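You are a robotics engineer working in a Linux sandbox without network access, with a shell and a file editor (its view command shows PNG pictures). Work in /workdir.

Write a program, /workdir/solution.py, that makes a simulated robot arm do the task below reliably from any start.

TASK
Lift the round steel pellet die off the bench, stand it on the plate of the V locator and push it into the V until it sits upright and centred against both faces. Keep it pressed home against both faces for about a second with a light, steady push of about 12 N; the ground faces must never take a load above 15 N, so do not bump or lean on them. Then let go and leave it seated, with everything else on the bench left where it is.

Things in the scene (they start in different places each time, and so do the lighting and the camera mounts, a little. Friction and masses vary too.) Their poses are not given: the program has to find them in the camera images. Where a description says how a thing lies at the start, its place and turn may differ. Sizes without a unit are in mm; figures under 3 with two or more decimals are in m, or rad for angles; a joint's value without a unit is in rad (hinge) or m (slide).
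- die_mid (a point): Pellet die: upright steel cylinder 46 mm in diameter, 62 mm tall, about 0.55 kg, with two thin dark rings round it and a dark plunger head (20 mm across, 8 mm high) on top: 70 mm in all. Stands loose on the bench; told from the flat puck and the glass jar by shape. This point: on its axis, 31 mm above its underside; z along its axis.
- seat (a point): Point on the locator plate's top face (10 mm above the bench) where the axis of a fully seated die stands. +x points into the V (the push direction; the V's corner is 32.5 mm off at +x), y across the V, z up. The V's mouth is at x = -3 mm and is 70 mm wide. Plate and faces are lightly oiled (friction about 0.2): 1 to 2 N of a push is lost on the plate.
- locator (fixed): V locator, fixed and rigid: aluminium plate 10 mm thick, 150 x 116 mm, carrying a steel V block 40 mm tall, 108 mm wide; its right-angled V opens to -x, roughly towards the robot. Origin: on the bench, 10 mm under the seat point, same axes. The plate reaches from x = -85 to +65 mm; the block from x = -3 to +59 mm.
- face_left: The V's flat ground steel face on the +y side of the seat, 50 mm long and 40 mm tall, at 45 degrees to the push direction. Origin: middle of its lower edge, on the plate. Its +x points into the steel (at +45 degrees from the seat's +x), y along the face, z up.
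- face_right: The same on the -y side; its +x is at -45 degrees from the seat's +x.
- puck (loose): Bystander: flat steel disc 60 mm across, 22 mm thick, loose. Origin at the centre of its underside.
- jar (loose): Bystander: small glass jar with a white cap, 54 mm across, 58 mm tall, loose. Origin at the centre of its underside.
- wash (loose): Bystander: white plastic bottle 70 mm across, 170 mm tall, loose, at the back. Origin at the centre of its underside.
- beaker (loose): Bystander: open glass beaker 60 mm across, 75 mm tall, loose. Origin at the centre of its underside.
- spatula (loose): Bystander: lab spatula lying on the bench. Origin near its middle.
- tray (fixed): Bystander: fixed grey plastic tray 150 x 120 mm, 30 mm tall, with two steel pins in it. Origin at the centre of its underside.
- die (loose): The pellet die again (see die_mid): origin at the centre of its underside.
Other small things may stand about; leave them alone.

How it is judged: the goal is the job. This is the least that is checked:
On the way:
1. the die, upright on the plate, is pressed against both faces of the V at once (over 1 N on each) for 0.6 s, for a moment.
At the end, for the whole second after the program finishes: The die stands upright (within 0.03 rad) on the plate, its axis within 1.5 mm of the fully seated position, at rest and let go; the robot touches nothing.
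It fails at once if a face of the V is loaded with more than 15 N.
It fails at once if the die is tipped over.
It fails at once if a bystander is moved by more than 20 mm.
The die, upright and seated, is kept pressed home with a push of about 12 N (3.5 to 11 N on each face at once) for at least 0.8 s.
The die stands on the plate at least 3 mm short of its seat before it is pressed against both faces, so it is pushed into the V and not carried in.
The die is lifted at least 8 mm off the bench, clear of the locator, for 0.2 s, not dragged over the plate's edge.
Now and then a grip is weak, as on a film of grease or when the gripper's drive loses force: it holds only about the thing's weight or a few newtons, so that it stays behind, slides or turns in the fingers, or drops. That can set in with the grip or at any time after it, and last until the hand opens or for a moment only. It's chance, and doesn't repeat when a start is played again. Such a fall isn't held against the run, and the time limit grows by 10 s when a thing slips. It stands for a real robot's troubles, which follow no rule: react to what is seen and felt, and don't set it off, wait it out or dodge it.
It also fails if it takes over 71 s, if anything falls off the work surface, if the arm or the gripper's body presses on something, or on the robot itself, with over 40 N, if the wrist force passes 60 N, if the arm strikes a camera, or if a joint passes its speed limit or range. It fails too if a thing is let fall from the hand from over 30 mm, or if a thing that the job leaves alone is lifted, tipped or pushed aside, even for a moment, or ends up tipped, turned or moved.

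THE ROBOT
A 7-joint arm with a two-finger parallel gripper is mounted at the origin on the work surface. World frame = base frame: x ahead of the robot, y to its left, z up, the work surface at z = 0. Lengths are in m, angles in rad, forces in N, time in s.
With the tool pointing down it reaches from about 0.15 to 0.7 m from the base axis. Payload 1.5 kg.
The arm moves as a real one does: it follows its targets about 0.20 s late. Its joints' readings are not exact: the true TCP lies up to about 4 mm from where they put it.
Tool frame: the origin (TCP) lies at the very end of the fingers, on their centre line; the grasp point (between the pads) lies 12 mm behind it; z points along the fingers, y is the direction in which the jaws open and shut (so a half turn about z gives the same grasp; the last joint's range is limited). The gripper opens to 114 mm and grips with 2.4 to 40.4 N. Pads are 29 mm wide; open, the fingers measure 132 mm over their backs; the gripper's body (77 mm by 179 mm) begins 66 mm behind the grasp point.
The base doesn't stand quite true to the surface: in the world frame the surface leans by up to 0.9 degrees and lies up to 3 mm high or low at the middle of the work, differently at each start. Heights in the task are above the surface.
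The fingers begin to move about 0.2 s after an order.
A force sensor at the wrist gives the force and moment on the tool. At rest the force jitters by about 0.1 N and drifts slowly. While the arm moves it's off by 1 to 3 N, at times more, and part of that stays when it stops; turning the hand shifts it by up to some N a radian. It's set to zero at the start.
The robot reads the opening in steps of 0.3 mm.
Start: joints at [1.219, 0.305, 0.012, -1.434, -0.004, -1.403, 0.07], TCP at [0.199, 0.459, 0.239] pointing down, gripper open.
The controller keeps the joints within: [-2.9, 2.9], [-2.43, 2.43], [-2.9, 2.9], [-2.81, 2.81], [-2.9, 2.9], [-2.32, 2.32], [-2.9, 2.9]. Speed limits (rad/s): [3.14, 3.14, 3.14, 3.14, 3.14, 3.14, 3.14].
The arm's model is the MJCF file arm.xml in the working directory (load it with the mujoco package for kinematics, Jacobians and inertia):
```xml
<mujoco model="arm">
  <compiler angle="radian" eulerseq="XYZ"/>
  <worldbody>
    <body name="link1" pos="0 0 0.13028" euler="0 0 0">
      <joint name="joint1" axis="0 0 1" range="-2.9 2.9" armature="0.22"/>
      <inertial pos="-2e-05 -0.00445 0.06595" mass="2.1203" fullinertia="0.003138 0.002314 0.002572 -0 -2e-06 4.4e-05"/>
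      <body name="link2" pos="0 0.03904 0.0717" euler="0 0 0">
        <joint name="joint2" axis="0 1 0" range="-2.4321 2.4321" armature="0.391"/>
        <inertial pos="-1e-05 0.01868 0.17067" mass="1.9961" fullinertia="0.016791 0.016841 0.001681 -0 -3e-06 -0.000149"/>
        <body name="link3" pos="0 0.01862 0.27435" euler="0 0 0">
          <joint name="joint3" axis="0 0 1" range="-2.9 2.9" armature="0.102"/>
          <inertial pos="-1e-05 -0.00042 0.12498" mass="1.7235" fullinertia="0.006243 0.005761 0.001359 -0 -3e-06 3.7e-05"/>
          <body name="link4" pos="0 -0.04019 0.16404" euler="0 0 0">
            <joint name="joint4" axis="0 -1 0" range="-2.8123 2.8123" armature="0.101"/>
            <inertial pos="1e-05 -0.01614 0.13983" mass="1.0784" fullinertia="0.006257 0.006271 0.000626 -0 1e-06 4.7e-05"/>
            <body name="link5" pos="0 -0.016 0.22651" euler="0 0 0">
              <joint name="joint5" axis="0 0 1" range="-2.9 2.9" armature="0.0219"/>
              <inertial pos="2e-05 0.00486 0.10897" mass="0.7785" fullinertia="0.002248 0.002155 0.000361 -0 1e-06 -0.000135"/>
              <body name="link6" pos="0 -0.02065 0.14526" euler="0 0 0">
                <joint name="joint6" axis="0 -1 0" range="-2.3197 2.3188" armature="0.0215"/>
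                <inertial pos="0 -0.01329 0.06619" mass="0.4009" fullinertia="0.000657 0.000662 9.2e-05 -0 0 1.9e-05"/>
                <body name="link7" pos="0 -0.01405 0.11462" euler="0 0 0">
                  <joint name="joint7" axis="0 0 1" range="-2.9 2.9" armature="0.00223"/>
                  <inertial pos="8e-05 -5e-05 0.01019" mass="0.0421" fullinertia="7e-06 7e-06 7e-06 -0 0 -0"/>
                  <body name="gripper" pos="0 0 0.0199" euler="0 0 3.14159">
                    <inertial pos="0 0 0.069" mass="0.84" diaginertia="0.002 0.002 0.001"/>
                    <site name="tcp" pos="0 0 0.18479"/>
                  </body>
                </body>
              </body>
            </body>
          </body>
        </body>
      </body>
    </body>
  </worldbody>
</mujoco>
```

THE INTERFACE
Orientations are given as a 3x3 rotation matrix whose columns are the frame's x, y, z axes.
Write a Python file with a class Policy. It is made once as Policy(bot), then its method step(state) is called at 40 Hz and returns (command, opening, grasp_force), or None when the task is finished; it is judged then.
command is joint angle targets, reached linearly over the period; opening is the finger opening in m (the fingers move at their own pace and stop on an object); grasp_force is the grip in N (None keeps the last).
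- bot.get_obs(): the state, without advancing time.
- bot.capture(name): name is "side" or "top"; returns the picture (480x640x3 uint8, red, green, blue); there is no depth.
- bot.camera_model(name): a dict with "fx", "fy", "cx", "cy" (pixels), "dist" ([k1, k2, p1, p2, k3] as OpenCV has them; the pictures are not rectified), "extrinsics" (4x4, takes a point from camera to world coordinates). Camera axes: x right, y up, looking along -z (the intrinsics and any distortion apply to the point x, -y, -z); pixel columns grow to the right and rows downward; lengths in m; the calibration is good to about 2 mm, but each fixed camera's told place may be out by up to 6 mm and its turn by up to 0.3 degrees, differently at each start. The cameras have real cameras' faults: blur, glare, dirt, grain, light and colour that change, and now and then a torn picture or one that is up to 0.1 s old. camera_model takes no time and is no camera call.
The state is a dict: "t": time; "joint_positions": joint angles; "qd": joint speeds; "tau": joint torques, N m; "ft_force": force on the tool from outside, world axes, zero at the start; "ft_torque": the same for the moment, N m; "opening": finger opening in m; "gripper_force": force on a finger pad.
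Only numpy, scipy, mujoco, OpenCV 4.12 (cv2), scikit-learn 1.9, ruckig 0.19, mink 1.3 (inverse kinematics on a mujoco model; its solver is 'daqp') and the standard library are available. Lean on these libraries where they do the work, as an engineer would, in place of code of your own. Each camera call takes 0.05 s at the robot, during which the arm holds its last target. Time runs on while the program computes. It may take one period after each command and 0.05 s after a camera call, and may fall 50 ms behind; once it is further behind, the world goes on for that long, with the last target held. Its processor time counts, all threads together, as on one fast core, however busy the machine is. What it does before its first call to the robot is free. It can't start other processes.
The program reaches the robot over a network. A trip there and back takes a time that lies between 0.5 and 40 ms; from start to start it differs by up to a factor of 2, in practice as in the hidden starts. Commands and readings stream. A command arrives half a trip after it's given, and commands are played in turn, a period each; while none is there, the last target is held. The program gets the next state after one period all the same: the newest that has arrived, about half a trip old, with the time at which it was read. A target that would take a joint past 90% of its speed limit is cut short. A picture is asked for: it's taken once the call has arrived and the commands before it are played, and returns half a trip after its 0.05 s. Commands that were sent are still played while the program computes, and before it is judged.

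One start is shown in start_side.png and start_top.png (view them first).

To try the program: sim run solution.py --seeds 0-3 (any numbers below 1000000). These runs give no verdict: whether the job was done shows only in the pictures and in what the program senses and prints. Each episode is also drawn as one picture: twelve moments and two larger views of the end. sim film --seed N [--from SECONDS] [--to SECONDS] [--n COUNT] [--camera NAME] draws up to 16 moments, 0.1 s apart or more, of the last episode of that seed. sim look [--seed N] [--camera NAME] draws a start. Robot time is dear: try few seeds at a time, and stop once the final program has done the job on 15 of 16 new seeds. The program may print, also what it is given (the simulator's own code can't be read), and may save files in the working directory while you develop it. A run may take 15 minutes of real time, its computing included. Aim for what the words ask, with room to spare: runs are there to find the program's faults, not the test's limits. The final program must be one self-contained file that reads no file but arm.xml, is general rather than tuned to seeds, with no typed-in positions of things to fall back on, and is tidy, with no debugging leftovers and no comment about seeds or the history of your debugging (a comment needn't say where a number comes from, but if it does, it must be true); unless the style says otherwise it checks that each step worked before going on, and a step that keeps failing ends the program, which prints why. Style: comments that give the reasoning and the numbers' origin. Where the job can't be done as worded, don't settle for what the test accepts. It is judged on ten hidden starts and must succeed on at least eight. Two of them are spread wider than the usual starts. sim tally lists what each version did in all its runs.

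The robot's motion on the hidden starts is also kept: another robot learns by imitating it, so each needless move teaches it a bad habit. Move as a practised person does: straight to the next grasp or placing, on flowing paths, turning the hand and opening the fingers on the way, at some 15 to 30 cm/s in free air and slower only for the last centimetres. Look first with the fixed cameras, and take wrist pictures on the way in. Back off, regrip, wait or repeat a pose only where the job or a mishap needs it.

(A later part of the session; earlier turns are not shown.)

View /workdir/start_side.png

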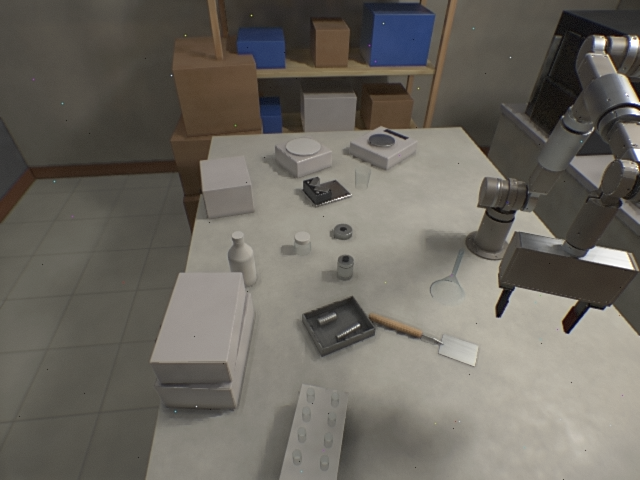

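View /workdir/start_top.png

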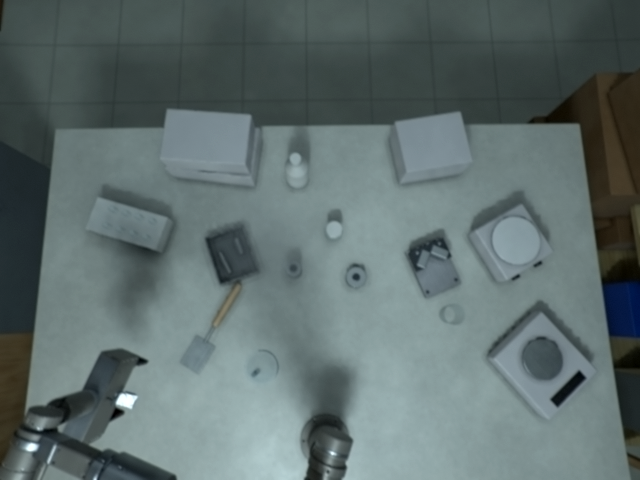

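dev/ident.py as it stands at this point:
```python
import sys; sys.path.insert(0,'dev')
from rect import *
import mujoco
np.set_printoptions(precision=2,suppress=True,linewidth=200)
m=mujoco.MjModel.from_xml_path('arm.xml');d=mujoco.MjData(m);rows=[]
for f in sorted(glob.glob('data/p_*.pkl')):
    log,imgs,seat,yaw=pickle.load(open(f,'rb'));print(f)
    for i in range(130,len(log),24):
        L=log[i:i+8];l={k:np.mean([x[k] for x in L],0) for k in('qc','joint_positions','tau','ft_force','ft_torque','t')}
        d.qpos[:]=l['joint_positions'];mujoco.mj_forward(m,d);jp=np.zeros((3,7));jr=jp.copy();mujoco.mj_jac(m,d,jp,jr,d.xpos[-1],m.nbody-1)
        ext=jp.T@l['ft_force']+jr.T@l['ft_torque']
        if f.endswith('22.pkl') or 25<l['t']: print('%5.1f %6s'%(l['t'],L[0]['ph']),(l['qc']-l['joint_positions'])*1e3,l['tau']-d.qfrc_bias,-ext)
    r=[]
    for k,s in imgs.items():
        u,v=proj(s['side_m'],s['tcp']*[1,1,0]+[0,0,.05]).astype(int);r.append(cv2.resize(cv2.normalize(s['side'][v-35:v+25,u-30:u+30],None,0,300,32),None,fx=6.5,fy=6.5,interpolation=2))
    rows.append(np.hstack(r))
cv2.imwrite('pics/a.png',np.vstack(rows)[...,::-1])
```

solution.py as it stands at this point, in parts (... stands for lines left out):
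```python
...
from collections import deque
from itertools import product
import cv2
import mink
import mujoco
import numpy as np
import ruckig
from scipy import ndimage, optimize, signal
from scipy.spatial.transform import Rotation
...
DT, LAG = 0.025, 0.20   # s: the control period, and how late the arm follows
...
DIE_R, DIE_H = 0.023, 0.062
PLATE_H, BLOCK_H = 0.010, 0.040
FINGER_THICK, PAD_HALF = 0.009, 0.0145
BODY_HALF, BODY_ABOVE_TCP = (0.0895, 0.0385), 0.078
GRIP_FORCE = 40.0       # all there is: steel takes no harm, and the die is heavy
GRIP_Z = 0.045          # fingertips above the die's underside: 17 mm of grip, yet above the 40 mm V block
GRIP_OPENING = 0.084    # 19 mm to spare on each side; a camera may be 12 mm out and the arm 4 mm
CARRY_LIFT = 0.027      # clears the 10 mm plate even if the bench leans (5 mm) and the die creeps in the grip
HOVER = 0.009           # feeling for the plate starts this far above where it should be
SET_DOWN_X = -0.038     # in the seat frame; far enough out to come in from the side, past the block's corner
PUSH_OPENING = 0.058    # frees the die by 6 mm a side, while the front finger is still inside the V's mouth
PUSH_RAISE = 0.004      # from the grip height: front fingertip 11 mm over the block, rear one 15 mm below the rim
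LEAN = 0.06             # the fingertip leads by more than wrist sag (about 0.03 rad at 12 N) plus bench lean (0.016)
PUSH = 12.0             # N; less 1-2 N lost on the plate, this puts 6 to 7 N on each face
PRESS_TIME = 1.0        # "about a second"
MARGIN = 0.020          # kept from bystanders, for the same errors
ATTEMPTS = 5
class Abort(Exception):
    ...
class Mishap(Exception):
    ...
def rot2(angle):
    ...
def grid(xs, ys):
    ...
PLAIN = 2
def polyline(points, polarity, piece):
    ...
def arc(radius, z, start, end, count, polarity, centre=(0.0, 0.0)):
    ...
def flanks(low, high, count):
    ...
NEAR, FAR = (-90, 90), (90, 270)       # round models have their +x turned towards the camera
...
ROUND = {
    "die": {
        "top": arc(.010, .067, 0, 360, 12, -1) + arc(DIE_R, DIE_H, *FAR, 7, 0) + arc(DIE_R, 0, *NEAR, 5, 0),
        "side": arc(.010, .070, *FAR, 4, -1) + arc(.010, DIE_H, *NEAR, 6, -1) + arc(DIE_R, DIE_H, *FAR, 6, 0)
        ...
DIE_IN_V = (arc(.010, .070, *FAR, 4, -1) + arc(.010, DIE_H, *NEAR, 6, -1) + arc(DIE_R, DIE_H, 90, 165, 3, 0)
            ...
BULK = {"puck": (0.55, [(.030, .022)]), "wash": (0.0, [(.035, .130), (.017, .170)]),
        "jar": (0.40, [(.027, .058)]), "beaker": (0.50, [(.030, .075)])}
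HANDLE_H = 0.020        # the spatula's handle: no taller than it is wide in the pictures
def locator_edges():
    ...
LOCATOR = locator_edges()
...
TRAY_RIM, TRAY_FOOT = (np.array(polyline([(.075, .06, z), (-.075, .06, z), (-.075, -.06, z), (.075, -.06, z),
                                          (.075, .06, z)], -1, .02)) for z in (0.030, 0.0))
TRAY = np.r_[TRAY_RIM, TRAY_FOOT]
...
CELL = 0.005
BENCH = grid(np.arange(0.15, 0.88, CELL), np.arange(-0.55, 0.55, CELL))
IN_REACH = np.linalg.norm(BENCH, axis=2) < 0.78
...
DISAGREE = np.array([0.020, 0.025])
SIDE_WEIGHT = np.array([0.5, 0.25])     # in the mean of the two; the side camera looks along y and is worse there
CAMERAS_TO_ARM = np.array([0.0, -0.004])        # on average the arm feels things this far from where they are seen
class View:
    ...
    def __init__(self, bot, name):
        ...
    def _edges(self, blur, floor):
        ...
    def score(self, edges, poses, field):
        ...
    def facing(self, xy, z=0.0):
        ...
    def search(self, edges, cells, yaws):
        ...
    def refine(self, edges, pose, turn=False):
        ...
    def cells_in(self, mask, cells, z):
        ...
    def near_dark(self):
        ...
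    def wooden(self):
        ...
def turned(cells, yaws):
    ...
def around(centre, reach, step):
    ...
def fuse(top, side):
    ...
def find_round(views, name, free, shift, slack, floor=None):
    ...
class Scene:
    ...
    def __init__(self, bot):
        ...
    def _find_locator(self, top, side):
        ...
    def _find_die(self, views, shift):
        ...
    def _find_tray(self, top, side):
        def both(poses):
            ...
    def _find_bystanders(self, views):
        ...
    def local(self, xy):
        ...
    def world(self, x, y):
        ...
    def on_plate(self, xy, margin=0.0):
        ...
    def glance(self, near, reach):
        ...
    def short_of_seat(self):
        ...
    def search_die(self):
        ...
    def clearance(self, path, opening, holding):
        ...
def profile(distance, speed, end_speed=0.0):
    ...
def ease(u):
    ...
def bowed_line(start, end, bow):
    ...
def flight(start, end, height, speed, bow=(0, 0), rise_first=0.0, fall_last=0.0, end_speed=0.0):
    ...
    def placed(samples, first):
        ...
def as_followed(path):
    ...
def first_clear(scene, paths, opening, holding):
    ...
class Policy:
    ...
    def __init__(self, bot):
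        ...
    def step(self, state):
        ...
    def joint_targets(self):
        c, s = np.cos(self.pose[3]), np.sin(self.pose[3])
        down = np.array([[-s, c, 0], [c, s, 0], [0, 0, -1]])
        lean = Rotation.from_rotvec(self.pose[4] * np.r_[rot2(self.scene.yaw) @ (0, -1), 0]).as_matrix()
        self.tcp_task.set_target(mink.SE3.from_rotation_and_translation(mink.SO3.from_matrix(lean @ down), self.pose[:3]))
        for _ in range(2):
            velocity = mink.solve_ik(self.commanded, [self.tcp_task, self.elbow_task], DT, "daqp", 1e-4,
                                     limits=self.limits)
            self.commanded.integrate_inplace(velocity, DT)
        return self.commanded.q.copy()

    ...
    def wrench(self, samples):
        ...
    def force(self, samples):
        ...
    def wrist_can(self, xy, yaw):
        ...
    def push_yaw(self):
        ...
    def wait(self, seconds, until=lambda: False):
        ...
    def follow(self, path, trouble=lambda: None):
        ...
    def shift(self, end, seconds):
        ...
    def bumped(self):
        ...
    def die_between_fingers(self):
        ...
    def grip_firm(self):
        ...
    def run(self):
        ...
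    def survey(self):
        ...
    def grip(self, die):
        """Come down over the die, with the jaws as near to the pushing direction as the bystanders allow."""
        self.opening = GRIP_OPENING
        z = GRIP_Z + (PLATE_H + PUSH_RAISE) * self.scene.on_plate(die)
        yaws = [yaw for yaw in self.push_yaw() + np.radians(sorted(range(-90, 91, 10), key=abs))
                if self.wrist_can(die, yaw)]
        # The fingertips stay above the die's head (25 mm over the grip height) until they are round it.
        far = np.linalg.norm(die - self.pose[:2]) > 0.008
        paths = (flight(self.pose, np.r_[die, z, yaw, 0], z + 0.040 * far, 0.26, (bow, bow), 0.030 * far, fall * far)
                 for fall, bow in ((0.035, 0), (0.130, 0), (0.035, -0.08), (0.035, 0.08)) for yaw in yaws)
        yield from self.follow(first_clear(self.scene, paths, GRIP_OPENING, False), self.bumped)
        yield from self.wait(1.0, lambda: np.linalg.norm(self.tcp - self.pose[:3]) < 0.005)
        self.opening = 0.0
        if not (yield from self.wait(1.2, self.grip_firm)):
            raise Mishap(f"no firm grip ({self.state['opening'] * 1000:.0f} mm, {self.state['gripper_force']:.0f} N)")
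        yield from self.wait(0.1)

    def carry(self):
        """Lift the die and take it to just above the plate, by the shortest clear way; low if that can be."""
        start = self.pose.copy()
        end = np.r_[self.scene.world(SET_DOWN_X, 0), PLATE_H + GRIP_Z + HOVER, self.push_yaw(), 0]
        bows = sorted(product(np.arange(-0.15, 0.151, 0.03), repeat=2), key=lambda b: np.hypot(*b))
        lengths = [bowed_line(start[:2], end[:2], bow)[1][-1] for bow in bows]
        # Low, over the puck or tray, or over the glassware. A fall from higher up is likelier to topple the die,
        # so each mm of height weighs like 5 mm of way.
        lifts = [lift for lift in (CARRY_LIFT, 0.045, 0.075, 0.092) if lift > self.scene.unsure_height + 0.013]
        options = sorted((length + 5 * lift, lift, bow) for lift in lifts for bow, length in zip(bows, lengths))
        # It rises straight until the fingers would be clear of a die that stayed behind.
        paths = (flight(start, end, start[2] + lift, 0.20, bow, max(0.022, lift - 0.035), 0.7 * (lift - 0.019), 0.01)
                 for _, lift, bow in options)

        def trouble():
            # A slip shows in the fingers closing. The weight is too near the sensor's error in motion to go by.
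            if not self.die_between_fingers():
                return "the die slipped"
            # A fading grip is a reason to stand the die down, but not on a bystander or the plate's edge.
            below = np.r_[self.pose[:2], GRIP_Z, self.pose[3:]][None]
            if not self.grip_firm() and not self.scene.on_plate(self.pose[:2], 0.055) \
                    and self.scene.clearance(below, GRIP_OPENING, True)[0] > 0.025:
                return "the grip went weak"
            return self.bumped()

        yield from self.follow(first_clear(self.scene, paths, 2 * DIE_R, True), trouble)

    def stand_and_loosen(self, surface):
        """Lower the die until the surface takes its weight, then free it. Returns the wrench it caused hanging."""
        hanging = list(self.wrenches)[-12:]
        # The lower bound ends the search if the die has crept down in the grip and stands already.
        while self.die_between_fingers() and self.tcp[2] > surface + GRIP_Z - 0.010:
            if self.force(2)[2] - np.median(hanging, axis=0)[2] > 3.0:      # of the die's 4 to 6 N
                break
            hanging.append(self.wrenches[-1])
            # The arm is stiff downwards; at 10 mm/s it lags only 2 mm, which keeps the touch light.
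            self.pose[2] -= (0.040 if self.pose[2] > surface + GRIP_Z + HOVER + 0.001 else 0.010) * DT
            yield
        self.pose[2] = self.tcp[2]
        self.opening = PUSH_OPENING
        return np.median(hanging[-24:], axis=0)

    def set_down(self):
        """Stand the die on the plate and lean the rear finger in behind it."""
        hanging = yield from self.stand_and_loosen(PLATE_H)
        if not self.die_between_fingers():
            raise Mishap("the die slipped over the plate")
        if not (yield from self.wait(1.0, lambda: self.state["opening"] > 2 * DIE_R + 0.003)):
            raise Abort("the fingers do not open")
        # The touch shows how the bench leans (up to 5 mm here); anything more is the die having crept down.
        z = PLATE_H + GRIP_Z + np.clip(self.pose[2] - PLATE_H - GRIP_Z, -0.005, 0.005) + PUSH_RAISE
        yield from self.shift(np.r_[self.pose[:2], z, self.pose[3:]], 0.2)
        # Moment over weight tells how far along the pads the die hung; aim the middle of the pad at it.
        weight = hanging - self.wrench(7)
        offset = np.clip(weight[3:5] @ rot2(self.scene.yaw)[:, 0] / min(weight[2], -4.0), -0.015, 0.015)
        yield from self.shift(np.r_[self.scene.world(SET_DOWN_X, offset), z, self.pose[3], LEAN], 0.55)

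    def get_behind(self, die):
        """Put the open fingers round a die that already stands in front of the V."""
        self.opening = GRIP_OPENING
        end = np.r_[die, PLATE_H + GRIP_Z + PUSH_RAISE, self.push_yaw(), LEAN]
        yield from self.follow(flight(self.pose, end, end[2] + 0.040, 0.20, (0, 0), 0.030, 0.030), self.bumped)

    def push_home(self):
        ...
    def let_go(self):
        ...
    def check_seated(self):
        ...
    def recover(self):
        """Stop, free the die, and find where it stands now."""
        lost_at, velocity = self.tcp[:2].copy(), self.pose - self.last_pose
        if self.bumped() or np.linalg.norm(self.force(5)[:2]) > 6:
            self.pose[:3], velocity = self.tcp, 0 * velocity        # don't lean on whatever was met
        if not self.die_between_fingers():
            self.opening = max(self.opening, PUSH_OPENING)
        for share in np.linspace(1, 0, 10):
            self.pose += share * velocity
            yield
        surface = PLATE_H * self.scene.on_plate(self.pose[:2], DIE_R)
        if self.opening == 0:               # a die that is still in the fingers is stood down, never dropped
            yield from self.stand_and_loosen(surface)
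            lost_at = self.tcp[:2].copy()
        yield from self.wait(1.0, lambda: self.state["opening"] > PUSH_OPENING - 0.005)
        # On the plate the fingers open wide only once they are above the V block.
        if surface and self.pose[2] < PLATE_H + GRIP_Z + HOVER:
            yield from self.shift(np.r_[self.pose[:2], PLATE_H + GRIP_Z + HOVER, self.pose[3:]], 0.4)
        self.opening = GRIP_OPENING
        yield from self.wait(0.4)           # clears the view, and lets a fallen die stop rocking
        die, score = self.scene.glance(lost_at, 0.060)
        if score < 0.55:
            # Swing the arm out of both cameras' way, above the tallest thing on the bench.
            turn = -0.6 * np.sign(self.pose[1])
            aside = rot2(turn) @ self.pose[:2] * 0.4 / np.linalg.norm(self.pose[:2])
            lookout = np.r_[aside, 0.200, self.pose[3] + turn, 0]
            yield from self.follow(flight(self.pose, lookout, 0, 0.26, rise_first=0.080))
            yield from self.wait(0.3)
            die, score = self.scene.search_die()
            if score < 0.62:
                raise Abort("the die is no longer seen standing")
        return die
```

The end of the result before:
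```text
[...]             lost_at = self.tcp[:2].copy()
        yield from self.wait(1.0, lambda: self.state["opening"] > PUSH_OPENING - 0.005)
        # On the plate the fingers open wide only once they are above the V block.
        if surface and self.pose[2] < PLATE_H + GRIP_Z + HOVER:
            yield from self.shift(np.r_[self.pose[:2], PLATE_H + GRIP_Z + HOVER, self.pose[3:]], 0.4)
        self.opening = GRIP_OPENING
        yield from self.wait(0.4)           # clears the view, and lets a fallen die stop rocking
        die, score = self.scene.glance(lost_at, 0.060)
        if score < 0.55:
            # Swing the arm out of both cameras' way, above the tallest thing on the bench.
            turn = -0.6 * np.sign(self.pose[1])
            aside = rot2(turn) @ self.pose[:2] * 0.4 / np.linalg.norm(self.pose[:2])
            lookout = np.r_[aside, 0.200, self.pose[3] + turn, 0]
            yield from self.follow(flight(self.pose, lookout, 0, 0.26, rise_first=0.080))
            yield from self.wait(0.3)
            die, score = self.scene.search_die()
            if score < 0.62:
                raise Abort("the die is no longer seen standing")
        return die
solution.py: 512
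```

```bash
cd /workdir; python3 - <<'E'
s=open('solution.py').read()
def R(a,b):
    global s
    assert s.count(a)==1,a
    s=s.replace(a,b)
R('''        self.tcp_task.set_target(mink.SE3.from_rotation_and_translation(mink.SO3.from_matrix(lean @ down), self.pose[:3]))
''','''        rotation = mink.SO3.from_matrix(lean @ down)
        self.tcp_task.set_target(mink.SE3.from_rotation_and_translation(rotation, self.pose[:3]))
''')
R('''    def stand_and_loosen(self, surface):
        """Lower the die until the surface takes its weight, then free it. Returns the wrench it caused hanging."""
        hanging = list(self.wrenches)[-12:]
        # The lower bound ends the search if the die has crept down in the grip and stands already.
        while self.die_between_fingers() and self.tcp[2] > surface + GRIP_Z - 0.010:
''','''    def stand_and_loosen(self, surface, beyond):
        """Lower the die until the surface takes its weight, then free it. Returns the wrench read as it hung.

        The search ends `beyond` below the expected height, as a die in a weak grip may be standing already.
        """
        hanging = list(self.wrenches)[-12:]
        while self.die_between_fingers() and self.tcp[2] > surface + GRIP_Z - beyond:
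''')
R("self.stand_and_loosen(PLATE_H)","self.stand_and_loosen(PLATE_H, beyond=0.010)")
R('''# a die that is still in the fingers is stood down, never dropped
            yield from self.stand_and_loosen(surface)''','''# a die that is still in the fingers is lowered before they open
            yield from self.stand_and_loosen(surface, beyond=0.0)''')
R('''        end = np.r_[die, PLATE_H + GRIP_Z + PUSH_RAISE, self.push_yaw(), LEAN]
        yield from self.follow(flight(self.pose, end, end[2] + 0.040, 0.20, (0, 0), 0.030, 0.030), self.bumped)
''','''        x, y = self.scene.local(die)
        # Halfway between the die and the V's axis, so that it stays on the pad as it rolls to the middle.
        end = np.r_[self.scene.world(x, y / 2), PLATE_H + GRIP_Z + PUSH_RAISE, self.push_yaw(), LEAN]
        hop = 0.030 * (np.linalg.norm(end[:2] - self.pose[:2]) > 0.008)     # over its head, unless round it already
        yield from self.follow(flight(self.pose, end, end[2] + hop, 0.20, (0, 0), hop, hop), self.bumped)
''')
R('''                 for fall, bow in ((0.035, 0), (0.130''','''                 for fall, bow in ((0.035, 0), (0.130''')
R('''        paths = (flight(self.pose, np.r_[die''','''        # If the straight way is too near a bystander, it comes down more steeply or swings out a little.
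        paths = (flight(self.pose, np.r_[die''')
R('''        # It rises straight until the fingers would be clear of a die that stayed behind.
''','''        # It rises straight until the fingers would be clear of a die that stayed behind, and makes 70% of the
        # descent to the hover height after it has arrived.
''')
R("0.7 * (lift - 0.019), 0.01)\n                 for _, lift, bow in options)","\n                        0.7 * (lift - PLATE_H - HOVER), end_speed=0.010) for _, lift, bow in options)")
R("max(0.022, lift - 0.035), \n","max(0.022, lift - 0.035),\n")
open('solution.py','w').write(s)
E
awk 'length>120{print FILENAME": "FNR}' solution.py; sim run solution.py --seeds 200-207
```

```text
seed 200: ran (18.72 s, 0.57 s of it while the program computed)
  peaks (forces smoothed over 0.04 s; joint_speed as a share of its limit): {'wrist_N': 12.93, 'joint_speed': 0.2}
  printed:
    die at [0.579 0.07 ], seat at [ 0.592 -0.13 ] turned -0.26 rad
    pressed with 11.5 N, -0.6 N of it sideways
    done: the side camera has the die 1.7 mm from its seat
seed 201: ran (20.42 s, 0.61 s of it while the program computed)
  peaks (forces smoothed over 0.04 s; joint_speed as a share of its limit): {'wrist_N': 12.97, 'joint_speed': 0.35}
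  printed:
    die at [0.542 0.036], seat at [ 0.558 -0.331] turned 0.08 rad
    pressed with 11.6 N, 0.3 N of it sideways
    done: the side camera has the die 0.7 mm from its seat
seed 202: ran (20.64 s, 0.41 s of it while the program computed)
  peaks (forces smoothed over 0.04 s; joint_speed as a share of its limit): {'wrist_N': 12.85, 'joint_speed': 0.25}
  printed:
    die at [ 0.589 -0.13 ], seat at [0.504 0.29 ] turned 0.03 rad
    pressed with 11.5 N, 0.5 N of it sideways
    done: the side camera has the die 0.2 mm from its seat
seed 203: ran (21.44 s, 0.56 s of it while the program computed)
  peaks (forces smoothed over 0.04 s; joint_speed as a share of its limit): {'wrist_N': 13.0, 'joint_speed': 0.33}
  printed:
    die at [ 0.405 -0.193], seat at [0.552 0.276] turned 0.22 rad
    pressed with 11.4 N, -0.2 N of it sideways
    done: the side camera has the die 0.3 mm from its seat
seed 204: ran (19.3 s, 0.61 s of it while the program computed)
  peaks (forces smoothed over 0.04 s; joint_speed as a share of its limit): {'wrist_N': 12.49, 'joint_speed': 0.22}
  printed:
    die at [ 0.654 -0.024], seat at [ 0.534 -0.14 ] turned -0.22 rad
    pressed with 11.4 N, 0.2 N of it sideways
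    done: the side camera has the die 0.3 mm from its seat
seed 205: ran (19.11 s, 0.4 s of it while the program computed)
  peaks (forces smoothed over 0.04 s; joint_speed as a share of its limit): {'wrist_N': 12.98, 'joint_speed': 0.29}
  printed:
    die at [0.436 0.045], seat at [ 0.532 -0.277] turned -0.24 rad
    pressed with 11.7 N, -0.8 N of it sideways
    done: the side camera has the die 0.7 mm from its seat
seed 206: ran (23.86 s, 0.35 s of it while the program computed)
  peaks (forces smoothed over 0.04 s; joint_speed as a share of its limit): {'wrist_N': 13.19, 'joint_speed': 0.24}
  printed:
    die at [ 0.505 -0.001], seat at [ 0.622 -0.237] turned -0.14 rad
    6.5 s: the die slipped
    pressed with 11.7 N, 0.2 N of it sideways
    done: the side camera has the die 0.5 mm from its seat
seed 207: ran (19.14 s, 0.35 s of it while the program computed)
  peaks (forces smoothed over 0.04 s; joint_speed as a share of its limit): {'wrist_N': 12.27, 'joint_speed': 0.27}
  printed:
    die at [0.489 0.003], seat at [ 0.532 -0.211] turned 0.07 rad
    pressed with 11.2 N, 1.1 N of it sideways
    done: the side camera has the die 0.5 mm from its seat
seed 200 drawn, picture: /workdir/pics/film_69_200.png
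seed 201 drawn, picture: /workdir/pics/film_69_201.png
seed 202 drawn, picture: /workdir/pics/film_69_202.png
seed 203 drawn, picture: /workdir/pics/film_69_203.png
seed 204 drawn, picture: /workdir/pics/film_69_204.png
seed 205 drawn, picture: /workdir/pics/film_69_205.png
seed 206 drawn, picture: /workdir/pics/film_69_206.png
seed 207 drawn, picture: /workdir/pics/film_69_207.png
8 run
```

```bash
cd /workdir; sim run solution.py --seeds 208-215 | grep -v drawn; sim tally; sim film --seed 206 --from 4.5 --to 23 --n 16 --camera side
```

```text
seed 208: ran (18.67 s, 0.46 s of it while the program computed)
  peaks (forces smoothed over 0.04 s; joint_speed as a share of its limit): {'wrist_N': 13.43, 'joint_speed': 0.24}
  printed:
    die at [0.434 0.061], seat at [0.58  0.311] turned -0.19 rad
    pressed with 11.5 N, -0.0 N of it sideways
    done: the side camera has the die 0.0 mm from its seat
seed 209: ran (18.68 s, 0.27 s of it while the program computed)
  peaks (forces smoothed over 0.04 s; joint_speed as a share of its limit): {'wrist_N': 12.98, 'joint_speed': 0.25}
  printed:
    die at [ 0.587 -0.012], seat at [0.569 0.174] turned 0.04 rad
    pressed with 11.4 N, -0.3 N of it sideways
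    done: the side camera has the die 0.5 mm from its seat
seed 210: ran (19.39 s, 0.47 s of it while the program computed)
  peaks (forces smoothed over 0.04 s; joint_speed as a share of its limit): {'wrist_N': 14.03, 'joint_speed': 0.29}
  printed:
    die at [0.449 0.029], seat at [0.524 0.336] turned 0.09 rad
    pressed with 11.5 N, -0.1 N of it sideways
    done: the side camera has the die 1.0 mm from its seat
seed 211: ran (19.77 s, 0.28 s of it while the program computed)
  peaks (forces smoothed over 0.04 s; joint_speed as a share of its limit): {'wrist_N': 12.99, 'joint_speed': 0.32}
  printed:
    die at [ 0.407 -0.179], seat at [ 0.627 -0.27 ] turned 0.12 rad
    pressed with 11.5 N, 0.7 N of it sideways
    done: the side camera has the die 0.2 mm from its seat
seed 212: ran (18.67 s, 0.58 s of it while the program computed)
  peaks (forces smoothed over 0.04 s; joint_speed as a share of its limit): {'wrist_N': 13.12, 'joint_speed': 0.19}
  printed:
    die at [0.549 0.001], seat at [ 0.585 -0.295] turned -0.37 rad
    pressed with 11.5 N, -0.1 N of it sideways
    done: the side camera has the die 1.2 mm from its seat
seed 213: ran (19.88 s, 0.39 s of it while the program computed)
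  peaks (forces smoothed over 0.04 s; joint_speed as a share of its limit): {'wrist_N': 13.1, 'joint_speed': 0.25}
  printed:
    die at [ 0.486 -0.006], seat at [0.554 0.256] turned -0.09 rad
    pressed with 11.3 N, -0.7 N of it sideways
    done: the side camera has the die 1.5 mm from its seat
seed 214: ran (20.67 s, 0.46 s of it while the program computed)
  peaks (forces smoothed over 0.04 s; joint_speed as a share of its limit): {'wrist_N': 12.15, 'joint_speed': 0.39}
  printed:
    die at [ 0.686 -0.076], seat at [ 0.506 -0.278] turned 0.32 rad
    pressed with 11.5 N, 0.0 N of it sideways
    done: the side camera has the die 1.8 mm from its seat
seed 215: ran (18.77 s, 0.46 s of it while the program computed)
  peaks (forces smoothed over 0.04 s; joint_speed as a share of its limit): {'wrist_N': 12.61, 'joint_speed': 0.32}
  printed:
    die at [0.456 0.044], seat at [ 0.623 -0.202] turned 0.29 rad
    pressed with 11.7 N, 0.3 N of it sideways
    done: the side camera has the die 1.8 mm from its seat
8 run
version 1, dev/grab.py: 4 runs, on seeds 0-3; peak wrist force 1 N, highest fall 0 mm, largest shift of a thing to be left alone 0 mm
version 2, dev/grab.py: 36 runs, on seeds 4-15,100-123; peak wrist force 1 N, highest fall 0 mm, largest shift of a thing to be left alone 0 mm
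version 3, dev/probe.py: 2 runs, on seeds 0-1; peak wrist force 17 N, highest fall 0 mm, largest shift of a thing to be left alone 0 mm
version 4, dev/x.py: 4 runs, on seeds 0-3; peak wrist force 13 N, highest fall 0 mm, largest shift of a thing to be left alone 0 mm
version 5, dev/x.py: 6 runs, on seeds 4-9; peak wrist force 13 N, highest fall 3 mm, largest shift of a thing to be left alone 0 mm
version 6, dev/x.py: 6 runs, on seeds 10-15; peak wrist force 13 N, highest fall 51 mm, largest shift of a thing to be left alone 15 mm
version 7, dev/x.py: 3 runs, on seeds 100-102; peak wrist force 14 N, highest fall 0 mm, largest shift of a thing to be left alone 0 mm
version 8, solution.py as it stands: 16 runs, on seeds 200-215; peak wrist force 14 N, highest fall 3 mm, largest shift of a thing to be left alone 0 mm
picture: /workdir/pics/part_2_206.png
```

```bash
cd /workdir; python3 - <<'E'
import cv2,glob,numpy as np
T=[]
for s in range(200,216):
    im=cv2.imread(sorted(glob.glob('pics/film_*_%d.png'%s))[-1]);t=cv2.resize(im[790:1000,760:1000],None,fx=2,fy=2,interpolation=2);t=cv2.normalize(t,None,0,255,32);cv2.putText(t,str(s),(5,22),0,.7,(0,0,255),2);T.append(t)
cv2.imwrite('pics/a.png',np.vstack([np.hstack(T[i:i+4]) for i in range(0,16,4)]))
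E
sed -n 1,60p solution.py
```

View /workdir/pics/a.png

View /workdir/pics/part_2_206.png

```text
"""Seat the pellet die in the V locator.

1. Find the locator, the die and the bystanders by matching 3-D edge models in both fixed cameras.
2. Grip the die's top and carry it low, round the bystanders, so that a slip ends with it standing.
3. Stand it on the plate short of the V, by touch, and loosen the fingers.
4. Push it home with the rear fingertip under force control. The loose die stands flat and rolls into the
   middle of the V by itself, whatever small errors the cameras and the arm have.
5. Ease off, rise, and check the result in the side camera.
"""
from collections import deque
from itertools import product

import cv2
import mink
import mujoco
import numpy as np
import ruckig
from scipy import ndimage, optimize, signal
from scipy.spatial.transform import Rotation

cv2.setNumThreads(1)

DT, LAG = 0.025, 0.20   # s: the control period, and how late the arm follows
# Sizes from the task text, in m.
DIE_R, DIE_H = 0.023, 0.062
PLATE_H, BLOCK_H = 0.010, 0.040
FINGER_THICK, PAD_HALF = 0.009, 0.0145
BODY_HALF, BODY_ABOVE_TCP = (0.0895, 0.0385), 0.078

GRIP_FORCE = 40.0       # all there is: steel takes no harm, and the die is heavy
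GRIP_Z = 0.045          # fingertips above the die's underside: 17 mm of grip, yet above the 40 mm V block
GRIP_OPENING = 0.084    # 19 mm to spare on each side; a camera may be 12 mm out and the arm 4 mm
CARRY_LIFT = 0.027      # clears the 10 mm plate even if the bench leans (5 mm) and the die creeps in the grip
HOVER = 0.009           # feeling for the plate starts this far above where it should be
SET_DOWN_X = -0.038     # in the seat frame; far enough out to come in from the side, past the block's corner
PUSH_OPENING = 0.058    # frees the die by 6 mm a side, while the front finger is still inside the V's mouth
PUSH_RAISE = 0.004      # from the grip height: front fingertip 11 mm over the block, rear one 15 mm below the rim
LEAN = 0.06             # the fingertip leads by more than wrist sag (about 0.03 rad at 12 N) plus bench lean (0.016)
PUSH = 12.0             # N; less 1-2 N lost on the plate, this puts 6 to 7 N on each face
PRESS_TIME = 1.0        # "about a second"
MARGIN = 0.020          # kept from bystanders, for the same errors
ATTEMPTS = 5


class Abort(Exception):
    """The job cannot go on."""


class Mishap(Exception):
    """A step went wrong; look again and retry."""


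def rot2(angle):
    c, s = np.cos(angle), np.sin(angle)
    return np.array([[c, -s], [s, c]])


def grid(xs, ys):
    return np.stack(np.meshgrid(xs, ys, indexing="ij"), axis=-1)
```

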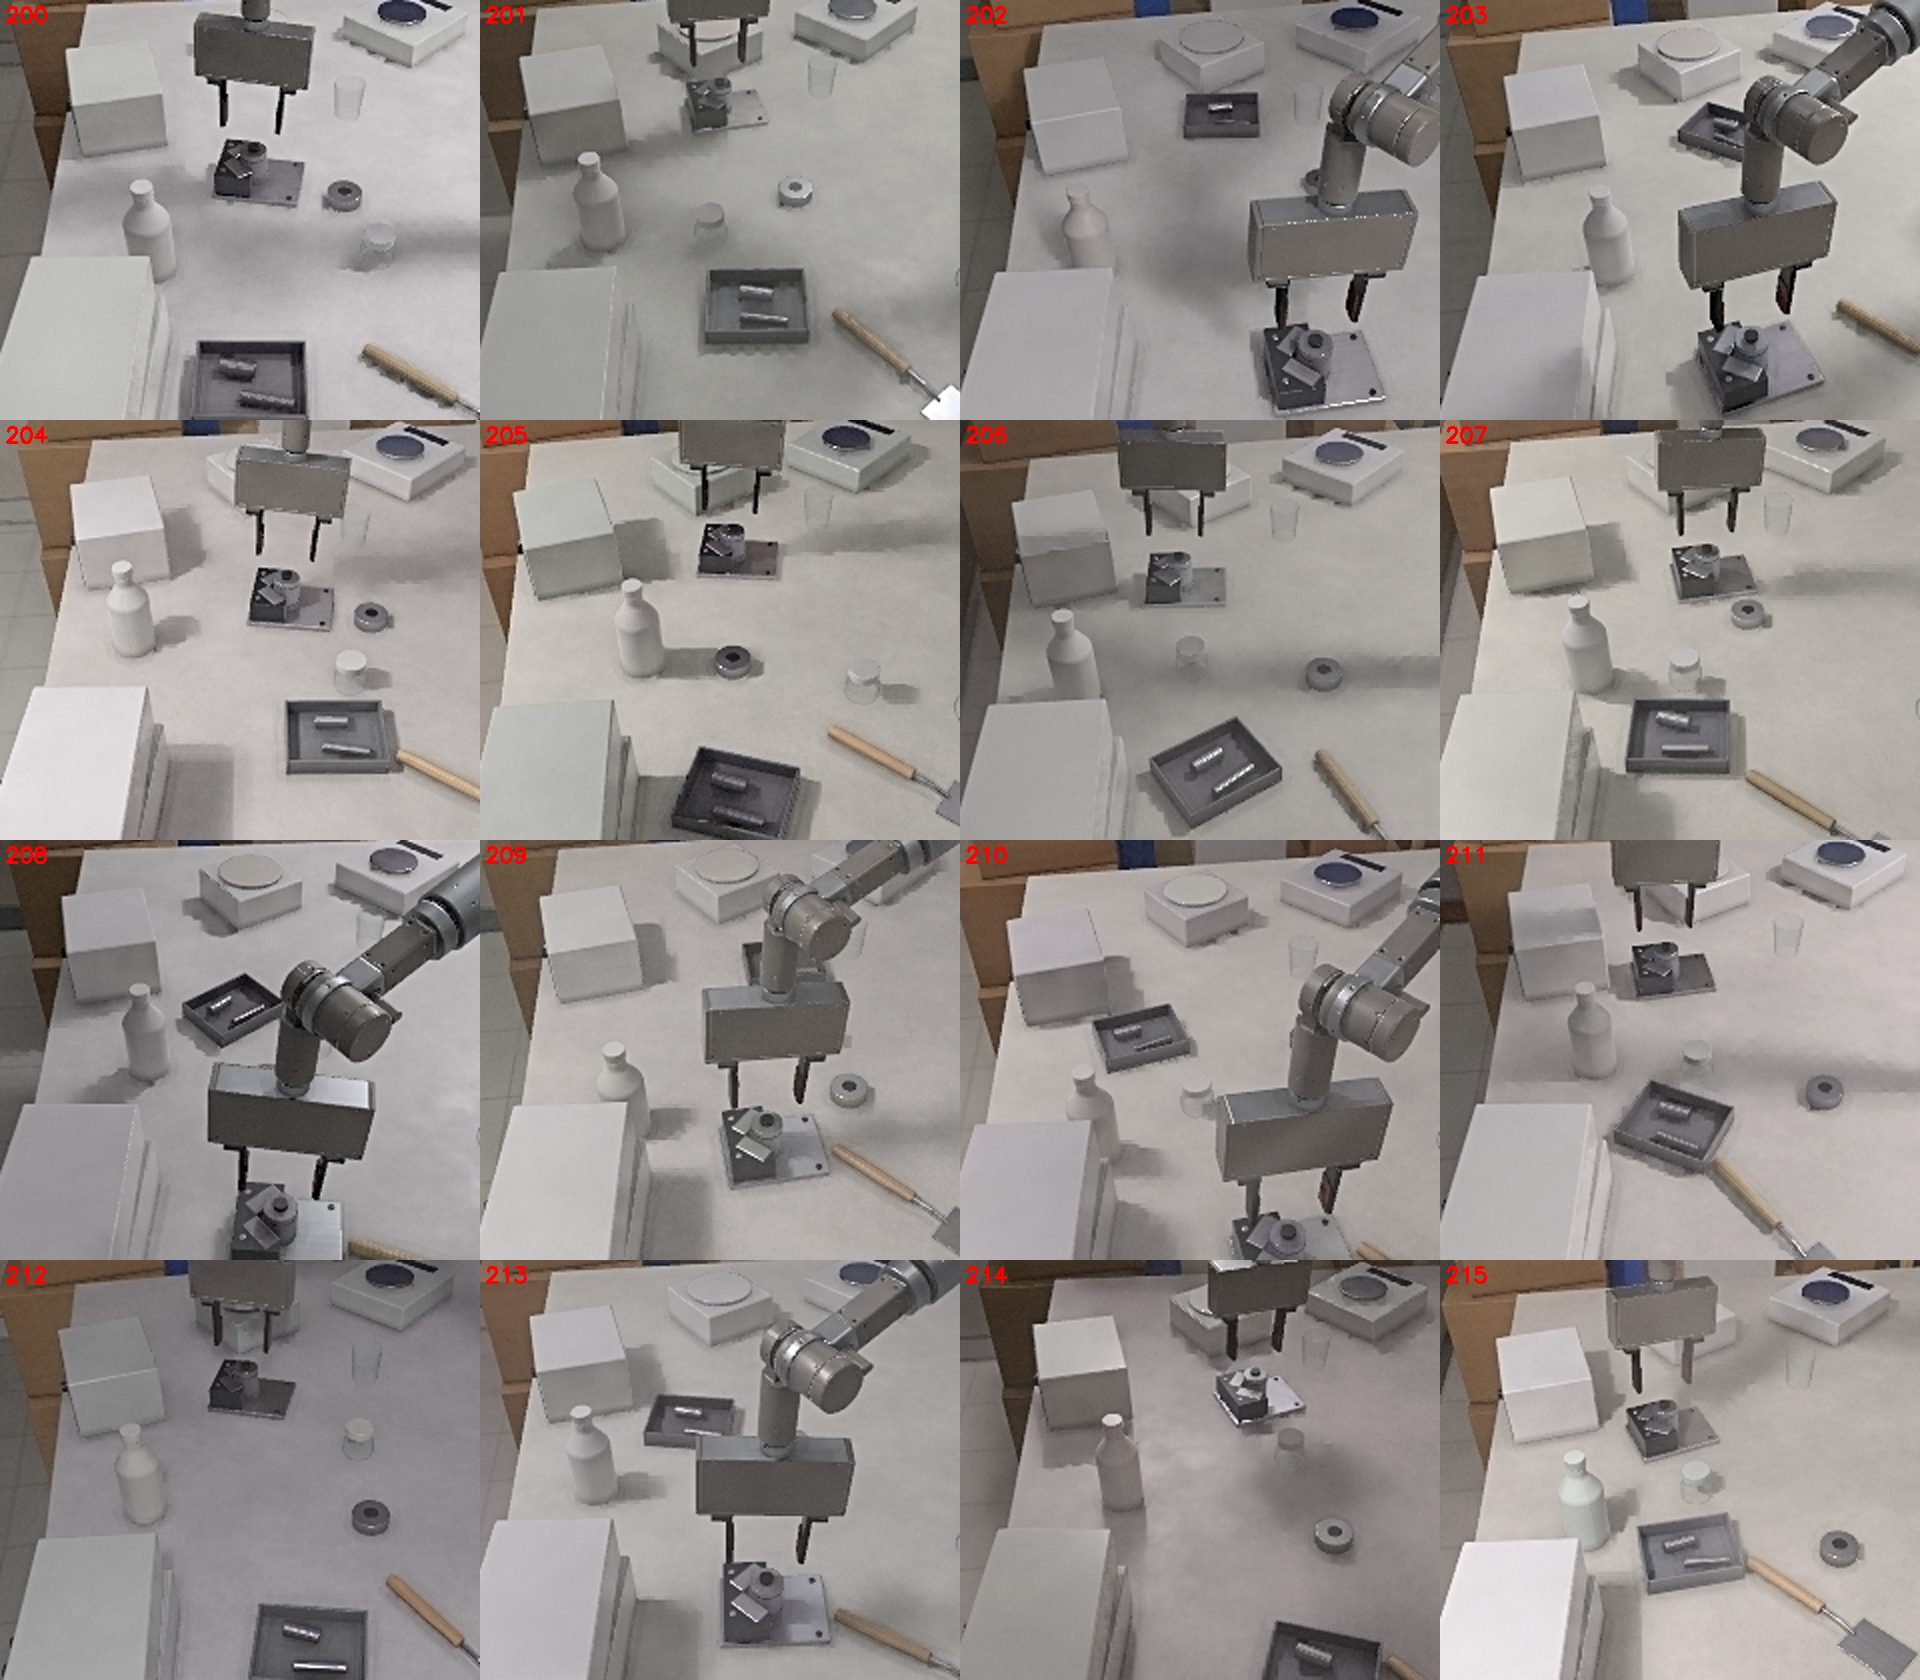

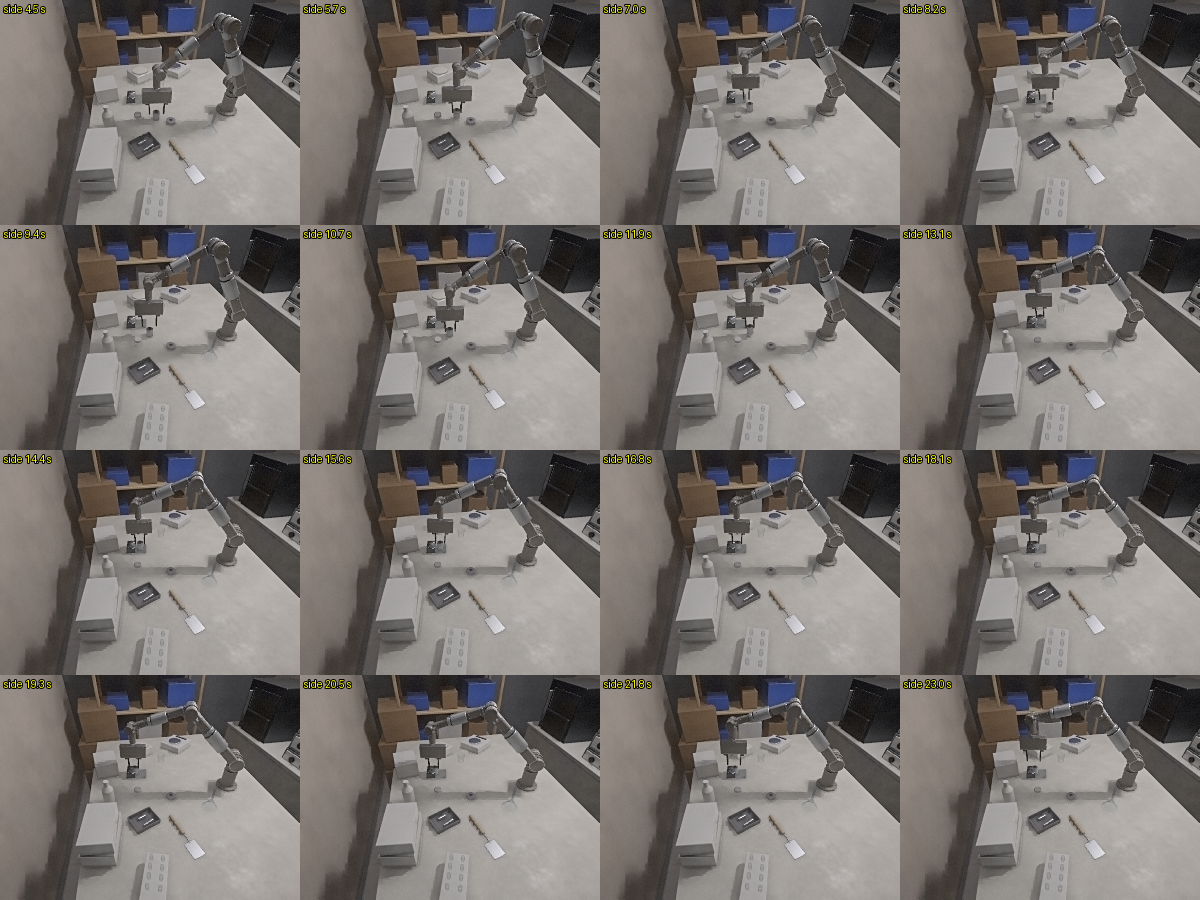

